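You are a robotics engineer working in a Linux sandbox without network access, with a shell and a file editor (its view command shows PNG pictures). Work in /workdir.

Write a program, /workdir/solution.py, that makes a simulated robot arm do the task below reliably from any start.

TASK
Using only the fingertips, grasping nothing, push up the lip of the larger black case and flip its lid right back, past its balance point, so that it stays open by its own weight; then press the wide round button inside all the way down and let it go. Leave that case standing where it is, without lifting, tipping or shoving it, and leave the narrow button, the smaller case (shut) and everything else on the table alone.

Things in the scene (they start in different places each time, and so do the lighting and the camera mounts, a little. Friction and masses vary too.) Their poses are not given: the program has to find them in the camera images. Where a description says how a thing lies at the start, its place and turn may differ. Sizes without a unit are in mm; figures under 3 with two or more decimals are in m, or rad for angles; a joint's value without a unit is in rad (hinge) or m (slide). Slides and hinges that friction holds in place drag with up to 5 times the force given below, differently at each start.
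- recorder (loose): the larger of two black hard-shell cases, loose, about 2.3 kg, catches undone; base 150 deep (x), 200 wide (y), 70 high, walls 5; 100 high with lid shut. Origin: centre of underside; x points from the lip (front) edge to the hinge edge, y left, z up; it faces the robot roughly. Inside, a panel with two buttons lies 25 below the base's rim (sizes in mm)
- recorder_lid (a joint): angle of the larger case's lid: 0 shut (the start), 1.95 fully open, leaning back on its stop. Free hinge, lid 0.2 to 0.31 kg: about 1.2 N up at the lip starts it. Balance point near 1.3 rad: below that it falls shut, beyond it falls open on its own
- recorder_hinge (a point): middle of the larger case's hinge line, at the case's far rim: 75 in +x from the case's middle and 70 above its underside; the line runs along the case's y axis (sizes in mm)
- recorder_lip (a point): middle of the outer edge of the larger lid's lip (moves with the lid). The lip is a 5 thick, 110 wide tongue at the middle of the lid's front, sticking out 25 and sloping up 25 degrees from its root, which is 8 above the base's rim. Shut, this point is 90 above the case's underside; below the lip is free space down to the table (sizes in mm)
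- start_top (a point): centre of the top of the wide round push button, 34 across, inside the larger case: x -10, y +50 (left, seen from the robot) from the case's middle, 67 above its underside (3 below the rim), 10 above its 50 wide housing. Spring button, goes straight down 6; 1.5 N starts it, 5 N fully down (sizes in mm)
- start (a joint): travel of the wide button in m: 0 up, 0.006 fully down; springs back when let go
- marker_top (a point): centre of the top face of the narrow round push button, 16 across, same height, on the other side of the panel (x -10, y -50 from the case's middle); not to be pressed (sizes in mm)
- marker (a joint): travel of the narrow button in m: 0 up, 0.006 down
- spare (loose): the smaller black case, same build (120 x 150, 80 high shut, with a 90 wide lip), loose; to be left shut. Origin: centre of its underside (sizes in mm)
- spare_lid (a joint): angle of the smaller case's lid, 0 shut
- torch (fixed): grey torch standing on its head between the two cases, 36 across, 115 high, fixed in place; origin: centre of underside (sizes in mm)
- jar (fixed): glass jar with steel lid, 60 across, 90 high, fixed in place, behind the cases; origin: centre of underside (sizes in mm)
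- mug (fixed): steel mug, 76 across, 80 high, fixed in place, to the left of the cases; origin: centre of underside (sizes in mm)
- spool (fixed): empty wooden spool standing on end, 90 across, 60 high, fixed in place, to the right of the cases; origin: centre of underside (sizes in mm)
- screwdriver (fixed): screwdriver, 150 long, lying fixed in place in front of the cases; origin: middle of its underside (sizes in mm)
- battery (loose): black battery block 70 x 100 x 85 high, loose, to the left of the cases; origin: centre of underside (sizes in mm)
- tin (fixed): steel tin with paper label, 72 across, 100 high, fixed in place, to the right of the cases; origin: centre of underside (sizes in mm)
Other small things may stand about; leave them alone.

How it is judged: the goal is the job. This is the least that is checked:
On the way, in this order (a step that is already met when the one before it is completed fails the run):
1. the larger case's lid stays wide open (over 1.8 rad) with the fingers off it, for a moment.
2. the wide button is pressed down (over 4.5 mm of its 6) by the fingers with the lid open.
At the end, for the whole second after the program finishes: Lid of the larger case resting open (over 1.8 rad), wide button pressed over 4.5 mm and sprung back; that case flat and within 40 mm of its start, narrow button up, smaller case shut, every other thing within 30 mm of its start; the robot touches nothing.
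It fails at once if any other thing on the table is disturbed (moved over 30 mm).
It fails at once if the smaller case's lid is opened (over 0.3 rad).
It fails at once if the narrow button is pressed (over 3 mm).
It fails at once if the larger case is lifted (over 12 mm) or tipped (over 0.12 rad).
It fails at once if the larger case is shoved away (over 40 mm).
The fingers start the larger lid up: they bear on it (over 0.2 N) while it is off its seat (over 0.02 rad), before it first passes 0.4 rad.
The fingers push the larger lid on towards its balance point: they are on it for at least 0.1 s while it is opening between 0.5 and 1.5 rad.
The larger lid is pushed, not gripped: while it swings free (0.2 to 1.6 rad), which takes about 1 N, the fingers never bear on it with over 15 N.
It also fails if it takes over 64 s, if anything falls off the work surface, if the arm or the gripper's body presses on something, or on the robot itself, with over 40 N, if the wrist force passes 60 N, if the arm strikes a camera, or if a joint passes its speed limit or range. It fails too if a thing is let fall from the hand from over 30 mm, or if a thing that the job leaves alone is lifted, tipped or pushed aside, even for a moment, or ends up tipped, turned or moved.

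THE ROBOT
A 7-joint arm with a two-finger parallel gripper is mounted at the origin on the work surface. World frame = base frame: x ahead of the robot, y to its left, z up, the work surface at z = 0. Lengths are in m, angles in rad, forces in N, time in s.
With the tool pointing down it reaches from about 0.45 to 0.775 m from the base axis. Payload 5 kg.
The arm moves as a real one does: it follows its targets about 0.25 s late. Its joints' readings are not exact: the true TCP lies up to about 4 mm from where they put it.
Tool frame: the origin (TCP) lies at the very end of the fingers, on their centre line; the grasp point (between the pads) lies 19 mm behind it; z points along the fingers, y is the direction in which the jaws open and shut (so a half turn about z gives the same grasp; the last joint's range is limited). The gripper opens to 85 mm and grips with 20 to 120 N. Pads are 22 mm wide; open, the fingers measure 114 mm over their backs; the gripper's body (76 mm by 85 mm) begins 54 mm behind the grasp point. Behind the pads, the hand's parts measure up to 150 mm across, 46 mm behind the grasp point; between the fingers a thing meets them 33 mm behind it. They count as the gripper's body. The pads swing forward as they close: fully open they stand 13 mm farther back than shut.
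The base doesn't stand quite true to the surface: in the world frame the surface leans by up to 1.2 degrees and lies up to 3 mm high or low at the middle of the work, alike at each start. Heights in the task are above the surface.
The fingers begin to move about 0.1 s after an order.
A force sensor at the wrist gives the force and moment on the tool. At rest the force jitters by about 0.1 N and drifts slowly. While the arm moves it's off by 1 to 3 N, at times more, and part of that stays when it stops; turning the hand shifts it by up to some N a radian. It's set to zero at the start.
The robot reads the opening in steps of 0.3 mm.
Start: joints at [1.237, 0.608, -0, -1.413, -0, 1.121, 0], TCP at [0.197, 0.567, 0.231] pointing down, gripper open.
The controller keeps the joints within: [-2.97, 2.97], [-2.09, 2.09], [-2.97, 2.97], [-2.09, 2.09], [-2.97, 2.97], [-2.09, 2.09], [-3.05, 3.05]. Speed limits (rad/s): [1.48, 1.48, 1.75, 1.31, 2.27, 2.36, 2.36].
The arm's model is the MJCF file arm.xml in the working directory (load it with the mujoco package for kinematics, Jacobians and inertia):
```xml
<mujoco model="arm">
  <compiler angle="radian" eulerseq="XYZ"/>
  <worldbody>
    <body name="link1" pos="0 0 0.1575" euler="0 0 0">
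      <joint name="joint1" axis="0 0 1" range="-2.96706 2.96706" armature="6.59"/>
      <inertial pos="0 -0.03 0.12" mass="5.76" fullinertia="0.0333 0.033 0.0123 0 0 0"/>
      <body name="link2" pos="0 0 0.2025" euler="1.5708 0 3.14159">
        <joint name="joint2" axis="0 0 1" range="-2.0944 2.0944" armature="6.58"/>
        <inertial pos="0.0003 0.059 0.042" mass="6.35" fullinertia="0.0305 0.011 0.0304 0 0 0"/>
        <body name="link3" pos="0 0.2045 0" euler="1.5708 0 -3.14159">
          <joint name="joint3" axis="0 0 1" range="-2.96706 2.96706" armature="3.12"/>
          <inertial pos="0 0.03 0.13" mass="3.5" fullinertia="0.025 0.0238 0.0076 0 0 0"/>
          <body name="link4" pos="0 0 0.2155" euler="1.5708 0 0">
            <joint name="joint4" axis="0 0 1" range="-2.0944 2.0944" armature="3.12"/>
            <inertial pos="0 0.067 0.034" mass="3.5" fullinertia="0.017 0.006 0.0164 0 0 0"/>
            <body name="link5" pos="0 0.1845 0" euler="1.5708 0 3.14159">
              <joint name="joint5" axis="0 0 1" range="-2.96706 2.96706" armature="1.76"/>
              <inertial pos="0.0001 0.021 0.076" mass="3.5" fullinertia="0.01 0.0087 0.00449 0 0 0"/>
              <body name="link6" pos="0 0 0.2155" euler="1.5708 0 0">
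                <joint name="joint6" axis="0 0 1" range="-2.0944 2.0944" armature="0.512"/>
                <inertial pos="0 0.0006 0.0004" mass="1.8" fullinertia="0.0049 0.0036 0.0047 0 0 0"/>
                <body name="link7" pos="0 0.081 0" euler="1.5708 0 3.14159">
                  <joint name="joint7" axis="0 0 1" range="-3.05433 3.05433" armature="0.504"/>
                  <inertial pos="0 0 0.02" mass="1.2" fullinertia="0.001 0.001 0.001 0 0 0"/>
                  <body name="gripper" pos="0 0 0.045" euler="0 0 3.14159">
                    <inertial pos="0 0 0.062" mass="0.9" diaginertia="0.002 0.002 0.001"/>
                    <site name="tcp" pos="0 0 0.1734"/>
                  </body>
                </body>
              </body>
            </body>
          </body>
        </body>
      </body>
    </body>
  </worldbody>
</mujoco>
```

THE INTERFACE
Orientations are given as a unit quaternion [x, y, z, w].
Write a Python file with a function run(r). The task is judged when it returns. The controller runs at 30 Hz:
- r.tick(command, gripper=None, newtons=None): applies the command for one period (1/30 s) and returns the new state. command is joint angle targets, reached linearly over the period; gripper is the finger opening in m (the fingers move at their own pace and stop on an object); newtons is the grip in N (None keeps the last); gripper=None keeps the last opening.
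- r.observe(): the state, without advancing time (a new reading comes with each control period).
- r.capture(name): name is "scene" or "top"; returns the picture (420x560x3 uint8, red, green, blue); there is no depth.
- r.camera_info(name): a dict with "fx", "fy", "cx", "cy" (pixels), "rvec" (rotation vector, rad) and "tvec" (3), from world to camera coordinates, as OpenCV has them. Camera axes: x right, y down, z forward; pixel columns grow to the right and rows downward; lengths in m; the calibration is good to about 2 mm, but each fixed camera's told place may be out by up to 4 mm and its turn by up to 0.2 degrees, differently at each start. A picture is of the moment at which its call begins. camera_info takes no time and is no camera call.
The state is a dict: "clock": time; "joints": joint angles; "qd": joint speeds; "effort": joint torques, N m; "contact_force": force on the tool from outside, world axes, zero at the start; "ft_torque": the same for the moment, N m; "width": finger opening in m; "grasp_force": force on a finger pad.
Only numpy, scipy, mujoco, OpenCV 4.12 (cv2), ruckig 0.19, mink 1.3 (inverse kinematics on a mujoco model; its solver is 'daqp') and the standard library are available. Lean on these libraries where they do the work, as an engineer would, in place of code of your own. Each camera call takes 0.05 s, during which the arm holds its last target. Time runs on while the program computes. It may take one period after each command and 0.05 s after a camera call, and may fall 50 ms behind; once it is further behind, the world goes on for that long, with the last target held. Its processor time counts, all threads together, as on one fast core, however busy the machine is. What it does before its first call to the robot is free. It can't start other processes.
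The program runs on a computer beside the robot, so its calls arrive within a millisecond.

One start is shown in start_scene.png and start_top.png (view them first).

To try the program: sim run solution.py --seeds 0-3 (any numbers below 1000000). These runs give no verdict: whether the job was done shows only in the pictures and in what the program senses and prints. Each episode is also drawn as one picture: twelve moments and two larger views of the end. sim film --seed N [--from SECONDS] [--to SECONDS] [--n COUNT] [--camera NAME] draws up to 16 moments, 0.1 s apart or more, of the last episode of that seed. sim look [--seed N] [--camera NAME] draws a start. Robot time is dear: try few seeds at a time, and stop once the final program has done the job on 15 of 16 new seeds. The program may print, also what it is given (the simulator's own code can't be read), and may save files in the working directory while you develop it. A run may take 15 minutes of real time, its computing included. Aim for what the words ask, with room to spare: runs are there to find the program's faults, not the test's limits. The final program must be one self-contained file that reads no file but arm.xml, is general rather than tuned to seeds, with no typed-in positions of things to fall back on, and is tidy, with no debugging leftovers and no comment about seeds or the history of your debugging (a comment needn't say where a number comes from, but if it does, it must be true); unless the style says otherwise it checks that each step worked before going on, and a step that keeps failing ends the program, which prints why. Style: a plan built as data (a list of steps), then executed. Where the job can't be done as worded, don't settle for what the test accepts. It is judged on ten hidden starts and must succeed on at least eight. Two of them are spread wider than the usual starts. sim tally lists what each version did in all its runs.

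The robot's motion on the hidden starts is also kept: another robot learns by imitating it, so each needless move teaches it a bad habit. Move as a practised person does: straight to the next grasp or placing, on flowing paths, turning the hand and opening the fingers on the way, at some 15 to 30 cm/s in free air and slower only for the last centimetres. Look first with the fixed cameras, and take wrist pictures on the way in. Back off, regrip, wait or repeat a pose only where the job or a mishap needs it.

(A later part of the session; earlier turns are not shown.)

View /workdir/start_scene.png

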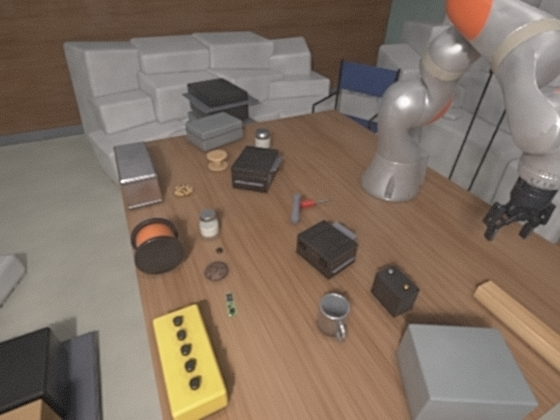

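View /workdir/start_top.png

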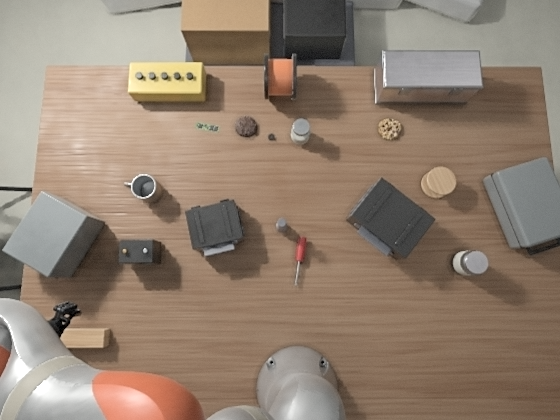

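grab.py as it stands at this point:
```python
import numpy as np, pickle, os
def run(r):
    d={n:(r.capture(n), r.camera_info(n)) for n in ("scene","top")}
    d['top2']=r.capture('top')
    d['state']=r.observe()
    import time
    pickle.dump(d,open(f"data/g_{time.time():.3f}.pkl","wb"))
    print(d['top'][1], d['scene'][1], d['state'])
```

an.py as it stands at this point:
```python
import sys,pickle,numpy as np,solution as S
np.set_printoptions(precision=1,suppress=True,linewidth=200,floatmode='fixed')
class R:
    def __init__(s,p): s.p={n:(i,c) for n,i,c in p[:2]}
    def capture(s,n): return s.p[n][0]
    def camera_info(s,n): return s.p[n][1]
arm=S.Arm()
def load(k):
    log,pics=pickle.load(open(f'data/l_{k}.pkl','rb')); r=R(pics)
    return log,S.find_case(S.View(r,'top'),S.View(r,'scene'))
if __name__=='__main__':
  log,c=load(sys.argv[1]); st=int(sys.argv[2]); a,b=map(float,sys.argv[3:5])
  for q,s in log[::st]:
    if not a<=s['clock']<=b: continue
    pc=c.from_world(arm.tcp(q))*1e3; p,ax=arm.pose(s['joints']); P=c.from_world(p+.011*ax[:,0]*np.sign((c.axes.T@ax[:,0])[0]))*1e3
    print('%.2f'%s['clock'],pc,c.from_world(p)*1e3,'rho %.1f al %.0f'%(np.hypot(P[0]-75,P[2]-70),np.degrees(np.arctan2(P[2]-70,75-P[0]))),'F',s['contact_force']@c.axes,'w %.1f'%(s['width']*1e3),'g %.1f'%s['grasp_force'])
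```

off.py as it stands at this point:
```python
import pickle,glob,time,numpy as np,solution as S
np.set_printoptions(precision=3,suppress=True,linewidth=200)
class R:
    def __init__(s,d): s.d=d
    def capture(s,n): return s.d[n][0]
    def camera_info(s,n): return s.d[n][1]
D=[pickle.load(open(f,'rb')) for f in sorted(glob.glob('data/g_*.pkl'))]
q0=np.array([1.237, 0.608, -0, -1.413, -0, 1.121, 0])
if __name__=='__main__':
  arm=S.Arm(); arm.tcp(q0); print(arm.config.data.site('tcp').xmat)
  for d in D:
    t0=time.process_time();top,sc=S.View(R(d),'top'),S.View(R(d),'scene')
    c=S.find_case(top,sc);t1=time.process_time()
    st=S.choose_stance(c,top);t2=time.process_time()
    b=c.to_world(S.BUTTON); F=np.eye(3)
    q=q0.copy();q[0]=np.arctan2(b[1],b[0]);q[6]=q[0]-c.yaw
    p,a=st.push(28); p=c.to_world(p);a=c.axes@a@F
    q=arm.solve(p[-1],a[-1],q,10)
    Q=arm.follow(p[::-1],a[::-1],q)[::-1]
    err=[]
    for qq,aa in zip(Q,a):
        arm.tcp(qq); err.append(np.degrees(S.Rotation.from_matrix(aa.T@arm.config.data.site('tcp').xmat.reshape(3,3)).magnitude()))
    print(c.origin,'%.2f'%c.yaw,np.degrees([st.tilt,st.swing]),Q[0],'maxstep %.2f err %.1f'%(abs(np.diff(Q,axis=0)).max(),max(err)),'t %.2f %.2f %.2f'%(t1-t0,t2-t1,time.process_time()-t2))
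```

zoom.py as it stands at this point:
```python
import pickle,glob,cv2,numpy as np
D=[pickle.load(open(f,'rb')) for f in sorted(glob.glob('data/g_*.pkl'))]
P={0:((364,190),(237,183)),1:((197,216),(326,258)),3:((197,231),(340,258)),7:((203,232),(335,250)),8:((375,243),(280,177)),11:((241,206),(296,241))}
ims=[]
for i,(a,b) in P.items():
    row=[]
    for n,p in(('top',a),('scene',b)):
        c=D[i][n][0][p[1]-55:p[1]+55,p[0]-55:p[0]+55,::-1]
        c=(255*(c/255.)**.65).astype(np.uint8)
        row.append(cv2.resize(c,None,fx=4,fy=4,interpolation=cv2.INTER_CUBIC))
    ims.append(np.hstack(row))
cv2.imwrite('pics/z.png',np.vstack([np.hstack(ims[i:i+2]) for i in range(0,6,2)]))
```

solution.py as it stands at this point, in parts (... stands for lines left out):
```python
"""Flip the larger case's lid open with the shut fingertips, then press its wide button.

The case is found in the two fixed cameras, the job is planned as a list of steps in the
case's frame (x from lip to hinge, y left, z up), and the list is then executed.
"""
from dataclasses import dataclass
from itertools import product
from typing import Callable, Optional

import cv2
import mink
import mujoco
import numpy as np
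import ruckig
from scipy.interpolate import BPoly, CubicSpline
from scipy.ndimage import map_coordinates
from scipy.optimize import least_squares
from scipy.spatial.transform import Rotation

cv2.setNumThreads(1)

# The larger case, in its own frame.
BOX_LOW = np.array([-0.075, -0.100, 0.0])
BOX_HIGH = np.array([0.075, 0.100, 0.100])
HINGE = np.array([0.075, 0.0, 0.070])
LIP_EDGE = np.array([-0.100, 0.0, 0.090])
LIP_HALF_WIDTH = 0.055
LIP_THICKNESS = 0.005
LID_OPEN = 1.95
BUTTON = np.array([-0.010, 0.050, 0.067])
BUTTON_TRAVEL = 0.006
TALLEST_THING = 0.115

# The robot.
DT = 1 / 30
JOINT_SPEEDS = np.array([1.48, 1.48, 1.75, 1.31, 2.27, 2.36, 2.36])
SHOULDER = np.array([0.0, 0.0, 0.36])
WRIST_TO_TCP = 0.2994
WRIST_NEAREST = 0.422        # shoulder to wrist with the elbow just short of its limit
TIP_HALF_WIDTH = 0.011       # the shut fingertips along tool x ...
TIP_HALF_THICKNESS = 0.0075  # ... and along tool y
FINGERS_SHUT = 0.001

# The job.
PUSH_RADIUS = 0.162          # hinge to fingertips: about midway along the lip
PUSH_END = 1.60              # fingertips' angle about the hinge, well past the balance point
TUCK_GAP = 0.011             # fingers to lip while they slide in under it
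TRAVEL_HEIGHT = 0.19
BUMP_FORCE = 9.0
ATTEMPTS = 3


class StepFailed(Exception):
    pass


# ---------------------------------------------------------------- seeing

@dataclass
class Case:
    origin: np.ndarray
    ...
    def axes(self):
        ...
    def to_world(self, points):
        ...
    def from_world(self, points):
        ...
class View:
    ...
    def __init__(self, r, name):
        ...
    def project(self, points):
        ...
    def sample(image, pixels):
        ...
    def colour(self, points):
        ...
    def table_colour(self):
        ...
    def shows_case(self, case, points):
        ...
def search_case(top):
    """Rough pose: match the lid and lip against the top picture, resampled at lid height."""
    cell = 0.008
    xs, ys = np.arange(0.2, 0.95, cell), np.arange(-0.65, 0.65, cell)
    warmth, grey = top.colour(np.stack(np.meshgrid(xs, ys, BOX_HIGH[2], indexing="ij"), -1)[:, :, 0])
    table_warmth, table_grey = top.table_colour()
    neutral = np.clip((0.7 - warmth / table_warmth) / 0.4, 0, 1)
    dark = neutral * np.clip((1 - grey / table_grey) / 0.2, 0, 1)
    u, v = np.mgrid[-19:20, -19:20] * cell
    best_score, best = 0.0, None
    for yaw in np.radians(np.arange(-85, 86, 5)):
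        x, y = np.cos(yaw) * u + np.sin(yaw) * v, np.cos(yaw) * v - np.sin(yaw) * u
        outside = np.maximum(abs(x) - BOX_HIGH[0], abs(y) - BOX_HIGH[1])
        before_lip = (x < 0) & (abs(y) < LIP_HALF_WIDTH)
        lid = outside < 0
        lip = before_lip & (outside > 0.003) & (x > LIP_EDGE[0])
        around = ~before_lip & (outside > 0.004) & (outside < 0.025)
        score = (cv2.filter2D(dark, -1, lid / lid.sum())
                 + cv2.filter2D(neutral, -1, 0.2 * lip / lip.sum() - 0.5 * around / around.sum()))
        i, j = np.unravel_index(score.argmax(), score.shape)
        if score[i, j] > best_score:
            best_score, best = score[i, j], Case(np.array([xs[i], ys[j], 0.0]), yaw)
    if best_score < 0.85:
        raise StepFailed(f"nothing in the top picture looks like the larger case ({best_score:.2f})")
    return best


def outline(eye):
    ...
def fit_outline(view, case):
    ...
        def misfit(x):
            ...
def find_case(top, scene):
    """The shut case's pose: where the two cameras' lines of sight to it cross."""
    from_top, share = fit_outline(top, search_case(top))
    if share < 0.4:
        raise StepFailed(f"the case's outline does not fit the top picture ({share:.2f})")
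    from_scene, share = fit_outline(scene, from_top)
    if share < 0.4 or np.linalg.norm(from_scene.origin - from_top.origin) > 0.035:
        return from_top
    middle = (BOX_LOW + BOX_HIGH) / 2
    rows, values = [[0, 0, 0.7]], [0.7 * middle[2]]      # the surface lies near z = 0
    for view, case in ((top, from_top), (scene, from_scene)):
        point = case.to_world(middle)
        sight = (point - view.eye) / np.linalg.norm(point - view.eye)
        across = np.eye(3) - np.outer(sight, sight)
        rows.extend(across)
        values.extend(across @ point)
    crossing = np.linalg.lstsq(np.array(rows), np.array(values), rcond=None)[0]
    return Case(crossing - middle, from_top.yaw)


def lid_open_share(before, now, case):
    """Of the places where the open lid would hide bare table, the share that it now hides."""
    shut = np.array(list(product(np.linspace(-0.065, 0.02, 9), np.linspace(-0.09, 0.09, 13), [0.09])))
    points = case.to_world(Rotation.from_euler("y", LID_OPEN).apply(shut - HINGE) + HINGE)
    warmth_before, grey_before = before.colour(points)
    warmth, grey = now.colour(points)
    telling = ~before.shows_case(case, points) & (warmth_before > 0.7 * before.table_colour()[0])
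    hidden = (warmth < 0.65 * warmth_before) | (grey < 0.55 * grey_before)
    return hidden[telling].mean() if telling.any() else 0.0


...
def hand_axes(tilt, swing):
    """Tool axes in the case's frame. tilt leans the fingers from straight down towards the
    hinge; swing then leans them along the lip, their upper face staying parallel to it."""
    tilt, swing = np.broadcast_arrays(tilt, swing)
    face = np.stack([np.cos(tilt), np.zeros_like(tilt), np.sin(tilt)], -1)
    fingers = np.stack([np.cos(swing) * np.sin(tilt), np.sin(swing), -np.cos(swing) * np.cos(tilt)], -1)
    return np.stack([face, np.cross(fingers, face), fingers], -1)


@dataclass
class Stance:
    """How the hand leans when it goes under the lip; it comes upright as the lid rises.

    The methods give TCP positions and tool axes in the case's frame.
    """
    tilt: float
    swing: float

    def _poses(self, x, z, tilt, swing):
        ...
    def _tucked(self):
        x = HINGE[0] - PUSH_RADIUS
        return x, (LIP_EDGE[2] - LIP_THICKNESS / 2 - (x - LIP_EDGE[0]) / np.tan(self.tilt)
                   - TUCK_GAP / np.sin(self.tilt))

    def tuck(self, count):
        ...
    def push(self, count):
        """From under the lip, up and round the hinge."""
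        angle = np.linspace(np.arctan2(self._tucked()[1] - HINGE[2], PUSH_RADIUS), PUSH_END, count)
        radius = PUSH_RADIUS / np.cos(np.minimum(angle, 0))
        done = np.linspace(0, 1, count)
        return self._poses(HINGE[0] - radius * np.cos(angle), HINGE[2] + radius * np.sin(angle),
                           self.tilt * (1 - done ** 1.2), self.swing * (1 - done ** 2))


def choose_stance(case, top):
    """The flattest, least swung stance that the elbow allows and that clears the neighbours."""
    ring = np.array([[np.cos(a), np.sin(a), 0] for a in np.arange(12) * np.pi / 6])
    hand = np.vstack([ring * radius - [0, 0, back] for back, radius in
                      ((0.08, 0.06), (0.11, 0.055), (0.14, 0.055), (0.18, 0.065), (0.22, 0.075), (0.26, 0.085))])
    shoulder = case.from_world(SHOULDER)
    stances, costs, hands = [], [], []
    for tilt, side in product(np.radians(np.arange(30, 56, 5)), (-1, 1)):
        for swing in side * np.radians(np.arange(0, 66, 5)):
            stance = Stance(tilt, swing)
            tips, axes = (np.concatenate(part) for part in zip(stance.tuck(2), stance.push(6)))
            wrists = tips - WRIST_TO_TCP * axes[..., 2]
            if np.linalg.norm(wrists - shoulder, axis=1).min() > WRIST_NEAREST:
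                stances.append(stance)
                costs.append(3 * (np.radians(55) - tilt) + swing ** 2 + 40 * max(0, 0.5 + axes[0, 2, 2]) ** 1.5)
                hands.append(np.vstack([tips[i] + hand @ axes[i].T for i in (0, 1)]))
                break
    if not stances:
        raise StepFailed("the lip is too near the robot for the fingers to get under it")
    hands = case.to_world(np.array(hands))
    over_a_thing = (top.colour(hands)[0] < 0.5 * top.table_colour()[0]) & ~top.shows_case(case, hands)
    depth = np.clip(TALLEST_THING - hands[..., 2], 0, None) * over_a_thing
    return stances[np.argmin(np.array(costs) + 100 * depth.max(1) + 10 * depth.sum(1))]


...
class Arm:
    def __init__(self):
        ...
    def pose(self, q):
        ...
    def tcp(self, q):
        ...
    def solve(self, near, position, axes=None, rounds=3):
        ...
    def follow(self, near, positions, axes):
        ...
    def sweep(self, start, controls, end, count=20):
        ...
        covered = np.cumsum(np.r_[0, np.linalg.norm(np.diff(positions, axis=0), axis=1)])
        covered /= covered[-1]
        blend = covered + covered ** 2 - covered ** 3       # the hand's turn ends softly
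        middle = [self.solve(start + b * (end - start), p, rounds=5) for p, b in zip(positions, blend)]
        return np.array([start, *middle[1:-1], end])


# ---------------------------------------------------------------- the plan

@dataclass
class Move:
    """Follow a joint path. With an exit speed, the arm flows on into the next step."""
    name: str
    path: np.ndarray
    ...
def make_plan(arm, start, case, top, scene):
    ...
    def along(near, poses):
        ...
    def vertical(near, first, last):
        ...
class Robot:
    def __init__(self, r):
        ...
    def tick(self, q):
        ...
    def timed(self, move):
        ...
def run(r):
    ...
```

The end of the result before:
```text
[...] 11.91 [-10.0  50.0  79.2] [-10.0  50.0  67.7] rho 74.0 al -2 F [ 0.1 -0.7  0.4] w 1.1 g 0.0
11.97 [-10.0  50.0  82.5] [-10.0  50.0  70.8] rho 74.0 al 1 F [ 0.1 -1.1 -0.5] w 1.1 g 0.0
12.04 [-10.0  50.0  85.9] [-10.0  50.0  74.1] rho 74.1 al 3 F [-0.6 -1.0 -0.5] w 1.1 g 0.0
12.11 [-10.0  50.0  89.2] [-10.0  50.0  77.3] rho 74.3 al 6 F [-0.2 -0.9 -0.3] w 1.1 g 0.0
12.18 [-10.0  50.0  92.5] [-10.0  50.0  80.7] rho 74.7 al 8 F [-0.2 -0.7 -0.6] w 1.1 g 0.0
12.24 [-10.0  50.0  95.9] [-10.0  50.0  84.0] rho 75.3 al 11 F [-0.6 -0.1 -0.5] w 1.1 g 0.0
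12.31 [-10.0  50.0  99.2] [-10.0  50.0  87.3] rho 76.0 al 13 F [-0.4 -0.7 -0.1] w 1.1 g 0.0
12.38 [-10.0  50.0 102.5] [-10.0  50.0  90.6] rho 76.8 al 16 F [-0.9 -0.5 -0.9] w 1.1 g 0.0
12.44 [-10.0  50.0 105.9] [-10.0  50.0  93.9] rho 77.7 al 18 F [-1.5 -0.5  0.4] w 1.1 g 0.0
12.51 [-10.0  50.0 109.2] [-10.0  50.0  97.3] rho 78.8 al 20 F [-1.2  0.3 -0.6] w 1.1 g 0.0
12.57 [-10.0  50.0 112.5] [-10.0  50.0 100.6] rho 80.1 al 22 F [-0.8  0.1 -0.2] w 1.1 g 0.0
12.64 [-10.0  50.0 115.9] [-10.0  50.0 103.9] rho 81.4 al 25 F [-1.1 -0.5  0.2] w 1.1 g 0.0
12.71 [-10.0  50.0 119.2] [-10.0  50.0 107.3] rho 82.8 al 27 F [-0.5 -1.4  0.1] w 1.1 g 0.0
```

```bash
cd /workdir; python - <<'E'
s=open('solution.py').read()
i=s.index('# ---------------------------------------------------------------- the plan')
s=s[:i]+'''# ---------------------------------------------------------------- the plan

@dataclass
class Move:
    """Follow a joint path. With an exit speed, the arm flows on into the next step."""
    name: str
    path: np.ndarray
    speed: float
    exit_speed: float = 0.0


@dataclass
class Press:
    """Feel downwards for the button, no lower than floor, and push it to its stop."""
    name: str
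    floor: float


@dataclass
class Withdraw:
    """Draw the hand back along its fingers."""
    name: str
    distance: float


@dataclass
class Check:
    name: str
    test: Callable[["Robot"], bool]


def make_plan(arm, start, case, top, scene, push_radius, lid_open):
    """The steps that remain, from the joint angles start."""
    stance = choose_stance(case, top, push_radius)
    upright = case.axes @ hand_axes(0.0, 0.0)
    button = case.to_world(BUTTON)

    def backwards(near, positions, axes):
        return arm.follow(near, case.to_world(positions[::-1]), case.axes @ axes[::-1])[::-1]

    # The paths are solved outwards from the hand upright, where the arm's posture is plain.
    bearing = np.arctan2(button[1], button[0])
    plain = np.array([bearing, 0.7, 0, -1.25, 0, 1.2, bearing - case.yaw])
    lower = arm.follow(plain, button + np.outer(np.linspace(0.055, 0.010, 6), UP), [upright] * 6)
    push = backwards(plain, *stance.push(28))
    tuck = backwards(push[0], *stance.tuck(5))
    tuck[-1] = push[0]

    # The hand works the same half a turn round; take the way that turns it least.
    paths = [lower] if lid_open else [tuck, push, lower]
    last_joint = np.concatenate(paths)[:, 6]
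    turns = [turn for turn in (-np.pi, 0, np.pi) if abs(last_joint + turn).max() < 3.0]
    if not turns:
        raise CannotGoOn("the last joint cannot turn far enough")
    half_turn = min(turns, key=lambda turn: abs(last_joint[0] + turn - start[6]))
    for path in paths:
        path[:, 6] += half_turn

    plan = []
    if not lid_open:
        here, mouth, tucked = arm.tcp(start), arm.tcp(tuck[0]), arm.tcp(tuck[-1])
        before = mouth + 1.5 * (mouth - tucked)
        high, midway = (np.r_[p[:2], here[2]] for p in (before, arm.tcp((start + tuck[0]) / 2)))
        plan += [
            Move("reach to the lip", arm.sweep(start, [midway, high, high, before], tuck[0]), 0.30, 0.08),
            Move("slide under the lip", tuck, 0.08),
            Move("lift the lip", push[:7], 0.09, 0.09),
            Check("the lid rests on the fingers", Robot.feels_lid),
            Move("push the lid over", push[6:], 0.16),
        ]
        start = push[-1]
    return plan + [
        Move("come over the button", arm.sweep(start, [button + 0.14 * UP], lower[0], 10), 0.22, 0.09),
        Check("the lid stays open", lambda robot: lid_is_open(scene, View(robot.r, "scene"), case)),
        Move("lower to the button", lower, 0.09, FEEL_SPEED),
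        Press("press the button", button[2] - 0.016),
        Withdraw("let the button go", 0.07),
        Check("the fingers are free", Robot.feels_nothing),
    ]


# ---------------------------------------------------------------- execution

class Robot:
    def __init__(self, r, arm):
        self.r = r
        self.arm = arm
        self.states = [r.observe()]
        self.target = np.array(self.states[0]["joints"])
        self.pace = 0.0

    def tick(self, q):
        self.target = q
        self.states.append(self.r.tick(q, gripper=FINGERS_SHUT, newtons=20))

    def mean(self, key, periods):
        return np.mean([state[key] for state in self.states[-periods:]], axis=0)

    def height(self, periods_ago=0):
        return self.arm.tcp(self.states[-1 - periods_ago]["joints"])[2]

    def feels_lid(self):
        return self.mean("grasp_force", 6) > 0.1 or self.mean("contact_force", 6)[2] < -2.0

    def feels_nothing(self):
        return self.mean("grasp_force", 3) < 0.1

    def halt(self):
        """Stay where the arm is now, not at the target that it lags behind."""
        self.pace = 0.0
        self.tick(np.array(self.states[-1]["joints"]))

    def execute(self, step):
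        if isinstance(step, Move):
            self.move(step)
        elif isinstance(step, Press):
            self.press(step)
        elif isinstance(step, Withdraw):
            self.withdraw(step)
        elif not step.test(self):
            raise StepFailed(f"not so: {step.name}", radius_change=-0.005)

    def timed(self, move):
        """Joint targets, one a period. Distance is stretched where a joint would be hurried."""
        lengths = np.linalg.norm(np.diff([self.arm.tcp(q) for q in move.path], axis=0), axis=1)
        hurry = (abs(np.diff(move.path, axis=0)) / (0.65 * JOINT_SPEEDS)).max(1) * move.speed
        distance = np.r_[0, np.cumsum((lengths ** 4 + hurry ** 4) ** 0.25)]
        goal, profile = ruckig.InputParameter(1), ruckig.Trajectory(1)
        goal.current_position, goal.current_velocity = [0.0], [self.pace]
        goal.target_position, goal.target_velocity = [distance[-1]], [move.exit_speed]
        goal.max_velocity, goal.max_acceleration, goal.max_jerk = [move.speed], [0.6], [4.0]
        ruckig.Ruckig(1).calculate(goal, profile)
        self.pace = move.exit_speed
        times = np.linspace(0, profile.duration, round(profile.duration / DT) + 1)[1:]
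        return CubicSpline(distance, move.path)([profile.at_time(t)[0][0] for t in times])

    def move(self, step):
        for q in self.timed(step):
            self.tick(q)
            force = np.linalg.norm(self.mean("contact_force", 2))
            if force > BUMP_FORCE:
                raise StepFailed(f"{step.name}: bumped into something ({force:.0f} N)", radius_change=0.005)

    def press(self, step):
        """The arm is stiff and follows late, so the target must not run far past the button's
        stop: from the first touch it goes straight to just short of the stop, then creeps."""
        position, axes = self.arm.pose(self.target)
        unloaded = self.mean("contact_force", 8)[2]
        top = None
        while (force := self.states[-1]["contact_force"][2] - unloaded) < BUTTON_FULL_FORCE + 2.0:
            if top is None and self.states[-1]["grasp_force"] > 0.3:
                top = (self.height() + self.height(1)) / 2
            elif top is None and self.mean("contact_force", 2)[2] - unloaded > 3.0:
                top = self.height() + BUTTON_TRAVEL / 2
            if top is None:
                position[2] -= FEEL_SPEED * DT
            else:
                position[2] = min(position[2] - CREEP_SPEED * DT, top - 0.85 * BUTTON_TRAVEL)
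            if position[2] < (step.floor if top is None else top - 2 * BUTTON_TRAVEL):
                raise StepFailed(f"{step.name}: did not feel the button" + ("" if top is None else "'s stop"))
            self.tick(self.arm.solve(self.target, position, axes))
        travel = 0.0 if top is None else top - self.height()
        if travel < 0.8 * BUTTON_TRAVEL:
            raise StepFailed(f"{step.name}: it gave only {1000 * travel:.1f} mm")
        print(f"button pressed {1000 * travel:.1f} mm, to its stop at {force:.1f} N")

    def withdraw(self, step):
        self.halt()
        position, axes = self.arm.pose(self.target)
        line = position - np.outer(np.linspace(0, step.distance, 6)[1:], axes[:, 2])
        path = np.vstack([self.target, self.arm.follow(self.target, line, [axes] * len(line))])
        for q in self.timed(Move(step.name, path, 0.15)):
            self.tick(q)


def do_job(robot):
    top, scene = View(robot.r, "top"), View(robot.r, "scene")
    case = find_case(top, scene)
    print(f"larger case at {np.round(case.origin, 3)}, turned {case.yaw:.2f} rad")
    push_radius, lid_open = PUSH_RADIUS, False
    for _ in range(ATTEMPTS):
        try:
            for step in make_plan(robot.arm, robot.target, case, top, scene, push_radius, lid_open):
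                robot.execute(step)
            return
        except StepFailed as failure:
            print(failure)
            robot.execute(Withdraw("back off", 0.06))
            push_radius += failure.radius_change
            lid_open = lid_is_open(scene, View(robot.r, "scene"), case)
    raise CannotGoOn(f"{ATTEMPTS} attempts failed")


def run(r):
    arm = Arm()
    try:
        do_job(Robot(r, arm))
        print("done: the lid is open and the wide button has been pressed and let go")
    except CannotGoOn as reason:
        print(f"stopped: {reason}")
'''
a,b=s.split('# ---------------------------------------------------------------- the plan')
a=a.replace('raise StepFailed','raise CannotGoOn')
a=a.replace('''class StepFailed(Exception):
    pass
''','''class CannotGoOn(Exception):
    """Ends the program."""


class StepFailed(Exception):
    """Worth another attempt, with the fingertips radius_change farther from the hinge."""

    def __init__(self, message, radius_change=0.0):
        super().__init__(message)
        self.radius_change = radius_change
''')
a=a.replace("import Callable, Optional","import Callable")
a=a.replace("TRAVEL_HEIGHT = 0.19\n","FEEL_SPEED = 0.016           # down to the button ...\nCREEP_SPEED = 0.0025         # ... and on to its stop\n")
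a=a.replace("BUTTON_TRAVEL = 0.006\n","BUTTON_TRAVEL = 0.006\nBUTTON_FULL_FORCE = 5.0\n")
a=a.replace("# The larger case, in","UP = np.array([0.0, 0.0, 1.0])\n\n# The larger case, in")
a=a.replace('''    tilt: float
    swing: float
''','''    tilt: float
    swing: float
    radius: float
''')
a=a.replace("x = HINGE[0] - PUSH_RADIUS","x = HINGE[0] - self.radius")
a=a.replace('''HINGE[2], PUSH_RADIUS), PUSH_END, count)
        radius = PUSH_RADIUS / np.cos(np.minimum(angle, 0))
        done = np.linspace(0, 1, count)
''','''HINGE[2], self.radius), PUSH_END, count)
        done = np.linspace(0, 1, count)
        radius = self.radius / np.cos(np.minimum(angle, 0)) + CURVE_CUT * done ** 2 * (6 - 8 * done + 3 * done ** 2)
''')
a=a.replace("PUSH_END = 1.60 ","CURVE_CUT = 0.003            # the lagging arm runs about this far inside the arc\nPUSH_END = 1.60 ")
a=a.replace("def choose_stance(case, top):","def choose_stance(case, top, push_radius):").replace("Stance(tilt, swing)","Stance(tilt, swing, push_radius)")
a=a.replace('''def lid_open_share(before, now, case):
    """Of the places where the open lid would hide bare table, the share that it now hides."""''','''def lid_is_open(before, now, case):
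    """Whether the bare table that the open lid would hide is now hidden."""''')
a=a.replace("    return hidden[telling].mean() if telling.any() else 0.0","    return (hidden[telling] if telling.sum() >= 10 else warmth < 0.65 * now.table_colour()[0]).mean() > 0.85")
open('solution.py','w').write(a+'# ---------------------------------------------------------------- the plan'+b)
E
sed -i 's/^    print.*//' grab.py; sim run grab.py --seeds 100-127 | grep -c ran; python an.py 0.55623 3 4.8 8 | cut -c1-120;python an.py 0.55623 1 9.5 16 | awk '$NF>0' | head -3
```

```bash
cd /workdir; cat > off3.py <<'E'
from off import *
import cv2
ims=[]
for i,d in enumerate(D):
    top,sc=S.View(R(d),'top'),S.View(R(d),'scene')
    c0=S.search_case(top); a,sa=S.fit_outline(top,c0); b,sb=S.fit_outline(sc,a); c=S.find_case(top,sc)
    pts=c.to_world(np.array([[x,y,.1] for x in np.linspace(-.06,.06,5) for y in np.linspace(-.08,.08,5)]))
    w,g=top.colour(pts); tw,tg=top.table_colour()
    lip=c.to_world(S.LIP_EDGE); st=S.choose_stance(c,top,.162)
    shut = np.array(list(S.product(np.linspace(-0.065, 0.02, 9), np.linspace(-0.09, 0.09, 13), [0.09])))
    P=c.to_world(S.Rotation.from_euler("y", 1.95).apply(shut - S.HINGE) + S.HINGE)
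    tel=(~sc.shows_case(c,P)&(sc.colour(P)[0]>.7*sc.table_colour()[0])).sum()
    print(i,c.origin,'%.2f'%c.yaw,'share %.2f %.2f'%(sa,sb),'d',((b.origin-a.origin)[:2]*1e3).round(),'dyaw %.3f'%(b.yaw-a.yaw),'warm %.2f grey %.2f'%(w.mean()/tw,g.max()/tg),'r %.3f rel %.2f'%(np.hypot(*lip[:2]),c.yaw-np.arctan2(lip[1],lip[0])),np.degrees([st.tilt,st.swing]).round(),tel)
    im=d['top'][0][:,:,::-1].copy()
    cv2.polylines(im,[top.project(c.to_world(np.array([[-.075,.1,.1],[.075,.1,.1],[.075,-.1,.1],[-.075,-.1,.1],[-.1,-.055,.09],[-.1,.055,.09]]))).round().astype(np.int32)],True,(0,255,0))
    p,ax=st.tuck(2); L=top.project(c.to_world(np.array([p[1],p[1]-.3*ax[1][:,2]]))).round().astype(int); cv2.line(im,tuple(L[0]),tuple(L[1]),(255,0,0),2)
    cv2.putText(im,str(i),(90,130),0,.6,(255,255,255),2)
    ims.append(im[110:350,70:510])
ims=ims[12:]
cv2.imwrite('pics/z.png',np.vstack([np.hstack(ims[i:i+4]) for i in range(0,28,4)]))
E
python off3.py
```

View /workdir/pics/z.png

```text
28
4.82 [-93.5  -0.0  56.1] [-106.1   -0.1   63.0] rho 174.8 al 1 F [-0.0  1.0 -0.3] w 1.1 g 0.0
4.92 [-93.3  -0.0  56.0] [-100.4   -0.1   59.8] rho 169.1 al -0 F [ 0.1  1.1 -0.6] w 1.1 g 0.0
5.02 [-93.3  -0.0  57.5] [-96.9  -0.0  57.9] rho 165.6 al -1 F [-0.4  0.4  0.3] w 1.1 g 0.0
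5.12 [-93.4  -0.0  62.4] [-95.0   0.0  57.4] rho 163.8 al -1 F [-0.1  0.7 -0.3] w 1.1 g 0.0
5.22 [-93.4  -0.0  68.2] [-94.2   0.0  58.9] rho 162.9 al -1 F [-0.1  1.2 -0.6] w 1.1 g 0.0
5.32 [-93.1  -0.0  74.1] [-93.8   0.1  62.3] rho 162.4 al 0 F [-0.8  0.7  0.1] w 1.1 g 0.0
5.42 [-92.7  -0.0  80.0] [-93.4   0.0  67.0] rho 162.0 al 2 F [-0.3  0.5 -1.2] w 1.1 g 0.0
5.52 [-92.1  -0.0  85.8] [-93.2   0.0  72.2] rho 161.9 al 4 F [-0.3  0.6 -0.7] w 1.1 g 0.5
5.62 [-91.2  -0.0  91.7] [-92.7   0.1  77.8] rho 161.8 al 6 F [-0.2  1.3 -1.6] w 1.1 g 0.5
5.72 [-90.2  -0.0  97.4] [-92.1   0.0  83.6] rho 161.7 al 8 F [-0.8  0.7 -2.5] w 1.1 g 0.5
5.82 [-88.7  -0.0 104.4] [-91.3   0.1  89.3] rho 161.7 al 10 F [-0.8  0.7 -2.2] w 1.1 g 0.5
5.92 [-85.7  -0.0 115.2] [-90.3   0.2  95.4] rho 161.7 al 12 F [-1.1  1.1 -2.6] w 1.1 g 0.5
6.02 [-81.3  -0.0 127.6] [-88.6   0.4 103.0] rho 161.5 al 15 F [-1.1  0.6 -1.8] w 1.1 g 0.6
6.12 [-76.2  -0.0 139.1] [-85.8   0.7 112.4] rho 161.2 al 18 F [-1.2  0.3 -1.2] w 1.1 g 0.8
6.22 [-70.5  -0.0 149.7] [-81.9   1.2 123.0] rho 160.8 al 22 F [-1.4  0.9  0.8] w 1.1 g 0.7
6.32 [-64.4  -0.0 159.4] [-77.2   1.6 133.7] rho 160.5 al 26 F [-2.0 -0.1 -1.8] w 1.1 g 0.6
6.42 [-57.8  -0.0 168.6] [-71.9   1.8 144.1] rho 160.4 al 30 F [-1.0  0.3  0.3] w 1.1 g 0.7
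6.52 [-50.5  -0.0 177.2] [-66.0   1.9 154.0] rho 160.3 al 34 F [-1.9 -0.8 -0.6] w 1.1 g 0.6
6.62 [-42.5  -0.0 185.5] [-59.5   1.9 163.4] rho 160.2 al 38 F [-1.5  0.5 -1.4] w 1.1 g 0.6
6.72 [-33.5  -0.0 193.6] [-52.2   1.9 172.5] rho 160.1 al 43 F [-3.8 -1.9  0.8] w 1.1 g 0.6
6.82 [-23.6  -0.0 201.3] [-44.2   1.9 181.1] rho 160.0 al 47 F [-1.6  0.1 -2.4] w 1.1 g 0.6
6.92 [-12.5  -0.0 208.6] [-35.2   1.9 189.3] rho 159.8 al 51 F [-3.0  1.6 -0.6] w 1.1 g 0.5
7.02 [ -0.9  -0.0 214.9] [-25.3   1.9 197.1] rho 159.7 al 56 F [-1.8 -0.0 -0.0] w 1.1 g 0.5
7.12 [ 10.7  -0.0 220.1] [-14.6   1.9 204.4] rho 159.6 al 60 F [-1.2  2.9  1.2] w 1.1 g 0.4
7.22 [ 22.3  -0.0 224.3] [ -3.5   1.7 210.8] rho 159.5 al 65 F [-0.3  0.9 -1.1] w 1.1 g 0.2
7.32 [ 33.5  -0.0 227.4] [  7.8   1.5 216.3] rho 159.7 al 69 F [-1.7 -0.1 -0.1] w 1.1 g 0.2
7.42 [ 44.5  -0.0 229.7] [ 19.0   1.1 220.9] rho 159.9 al 74 F [-0.3  0.5 -0.1] w 1.1 g 0.1
7.52 [ 54.8  -0.0 231.1] [ 30.1   0.7 224.6] rho 160.2 al 78 F [-0.6  0.9  0.5] w 1.1 g 0.1
7.62 [ 63.1  -0.0 231.7] [ 40.9   0.3 227.4] rho 160.4 al 82 F [-0.9  0.8 -0.8] w 1.1 g 0.1
7.72 [ 67.6   0.0 231.9] [ 50.8   0.0 229.3] rho 160.7 al 85 F [0.9 0.5 0.9] w 1.1 g 0.0
7.82 [ 68.7   0.0 231.9] [ 58.6  -0.1 230.5] rho 161.1 al 88 F [0.1 1.6 2.1] w 1.1 g 0.0
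7.92 [ 68.6   0.1 231.9] [ 63.6  -0.0 231.2] rho 161.5 al 90 F [-0.1  0.7  0.5] w 1.1 g 0.0
12.07 [-10.0  50.0  64.3] [-10.0  50.0  66.3] rho 74.1 al -3 F [0.1 0.7 1.4] w 1.1 g 0.7
12.10 [-10.0  50.0  64.1] [-10.0  50.0  66.0] rho 74.1 al -3 F [0.4 1.2 1.2] w 1.1 g 0.8
12.13 [-10.0  50.0  63.8] [-10.0  50.0  65.7] rho 74.1 al -3 F [-0.3  1.1  1.7] w 1.1 g 0.8
```

```text
0 [ 0.599 -0.215 -0.002] 0.39 share 0.96 0.63 d [8. 0.] dyaw -0.024 warm -0.01 grey 0.67 r 0.567 rel 0.86 [55. -0.] 31
1 [0.522 0.282 0.005] -0.40 share 0.76 0.60 d [-11.  -6.] dyaw 0.020 warm -0.02 grey 0.79 r 0.537 rel -1.04 [55. -0.] 117
2 [ 0.473 -0.235 -0.002] -0.25 share 0.65 0.84 d [2. 5.] dyaw -0.004 warm -0.04 grey 0.58 r 0.431 rel 0.25 [45. 40.] 102
3 [0.506 0.292 0.001] 0.15 share 0.85 0.93 d [-7.  3.] dyaw -0.001 warm -0.05 grey 0.79 r 0.492 rel -0.45 [ 45. -20.] 15
4 [ 0.63   0.104 -0.002] -0.16 share 0.92 0.76 d [3. 4.] dyaw 0.001 warm -0.01 grey 0.63 r 0.545 rel -0.38 [ 55. -20.] 117
5 [ 0.567 -0.228 -0.001] -0.09 share 0.72 0.84 d [ 4. -0.] dyaw 0.000 warm -0.06 grey 0.67 r 0.516 rel 0.35 [55. 25.] 86
6 [ 0.605 -0.203 -0.001] -0.11 share 0.77 0.71 d [-1.  5.] dyaw -0.022 warm -0.05 grey 0.59 r 0.540 rel 0.25 [55. 25.] 117
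7 [ 0.477  0.262 -0.   ] -0.00 share 0.73 0.83 d [ 3. -1.] dyaw 0.023 warm 0.15 grey 0.71 r 0.459 rel -0.61 [ 55. -20.] 34
8 [ 0.439 -0.24  -0.002] 0.20 share 0.76 0.73 d [-3.  9.] dyaw -0.048 warm 0.02 grey 0.54 r 0.429 rel 0.85 [55. 15.] 28
9 [ 0.492  0.273 -0.   ] 0.43 share 0.84 0.83 d [-0.  0.] dyaw 0.009 warm -0.02 grey 0.82 r 0.463 rel -0.10 [ 45. -45.] 8
10 [ 0.567  0.165 -0.002] -0.22 share 0.73 0.65 d [1. 4.] dyaw 0.013 warm 0.11 grey 0.71 r 0.505 rel -0.60 [ 55. -15.] 110
11 [ 0.546  0.172 -0.   ] -0.81 share 0.93 0.89 d [ 3. -2.] dyaw 0.006 warm 0.01 grey 0.71 r 0.536 rel -1.28 [55. -0.] 83
12 [ 0.487 -0.14   0.002] 0.53 share 0.85 0.71 d [ 1. -9.] dyaw 0.017 warm 0.02 grey 0.67 r 0.444 rel 0.98 [55. 10.] 17
13 [ 0.566 -0.242 -0.002] 0.03 share 0.85 0.79 d [3. 5.] dyaw -0.013 warm -0.00 grey 0.58 r 0.526 rel 0.51 [55. 15.] 48
14 [ 0.586  0.243 -0.   ] -0.25 share 0.79 0.69 d [-3.  2.] dyaw 0.022 warm 0.18 grey 0.81 r 0.557 rel -0.75 [55. -0.] 108
15 [0.606 0.192 0.002] -0.16 share 0.80 0.79 d [-5. -3.] dyaw -0.001 warm 0.12 grey 0.69 r 0.548 rel -0.55 [ 55. -10.] 93
16 [ 0.59   0.23  -0.001] -0.59 share 0.89 0.92 d [ 3. -0.] dyaw -0.002 warm -0.02 grey 0.60 r 0.582 rel -1.11 [55. -0.] 107
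17 [0.507 0.19  0.007] -0.29 share 0.72 0.74 d [-13. -12.] dyaw 0.014 warm -0.04 grey 0.77 r 0.466 rel -0.78 [ 55. -15.] 59
18 [ 0.545 -0.267 -0.001] 0.08 share 0.73 0.93 d [1. 4.] dyaw -0.013 warm -0.08 grey 0.61 r 0.524 rel 0.63 [50. 10.] 37
19 [ 0.592  0.207 -0.003] -0.07 share 0.78 0.96 d [2. 7.] dyaw -0.010 warm -0.02 grey 0.70 r 0.536 rel -0.48 [ 55. -15.] 62
20 [0.465 0.195 0.002] -0.39 share 0.80 0.70 d [-8. -1.] dyaw -0.007 warm -0.10 grey 0.83 r 0.439 rel -0.95 [ 55. -10.] 116
21 [ 0.606 -0.173 -0.004] 0.25 share 0.90 0.78 d [ 1. 14.] dyaw -0.025 warm -0.05 grey 0.56 r 0.546 rel 0.62 [55. 10.] 38
22 [ 0.507 -0.059 -0.003] 0.37 share 0.65 0.74 d [5. 7.] dyaw -0.018 warm -0.05 grey 0.63 r 0.424 rel 0.60 [55. 25.] 23
23 [ 0.475  0.25  -0.001] 0.21 share 0.74 0.95 d [-5.  6.] dyaw 0.020 warm -0.01 grey 0.68 r 0.441 rel -0.34 [ 55. -35.] 20
24 [0.444 0.31  0.003] -0.18 share 0.89 0.77 d [ -1. -10.] dyaw 0.005 warm -0.00 grey 0.80 r 0.477 rel -0.94 [55. -5.] 41
25 [0.47  0.249 0.004] 0.14 share 0.73 0.84 d [-9. -4.] dyaw 0.034 warm 0.03 grey 0.85 r 0.439 rel -0.43 [ 55. -35.] 21
26 [ 0.516 -0.151 -0.003] 0.18 share 0.80 0.82 d [2. 9.] dyaw -0.006 warm -0.02 grey 0.59 r 0.450 rel 0.57 [55. 25.] 37
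27 [ 0.57  -0.198  0.001] 0.51 share 0.90 0.91 d [ 2. -5.] dyaw -0.003 warm -0.03 grey 0.53 r 0.542 rel 0.99 [55. -0.] 22
Traceback (most recent call last):
  File "/workdir/off3.py", line 6, in <module>
    c0=S.search_case(top); a,sa=S.fit_outline(top,c0); b,sb=S.fit_outline(sc,a); c=S.find_case(top,sc)
  File "/workdir/solution.py", line 153, in search_case
    raise CannotGoOn(f"nothing in the top picture looks like the larger case ({best_score:.2f})")
solution.CannotGoOn: nothing in the top picture looks like the larger case (0.83)
```

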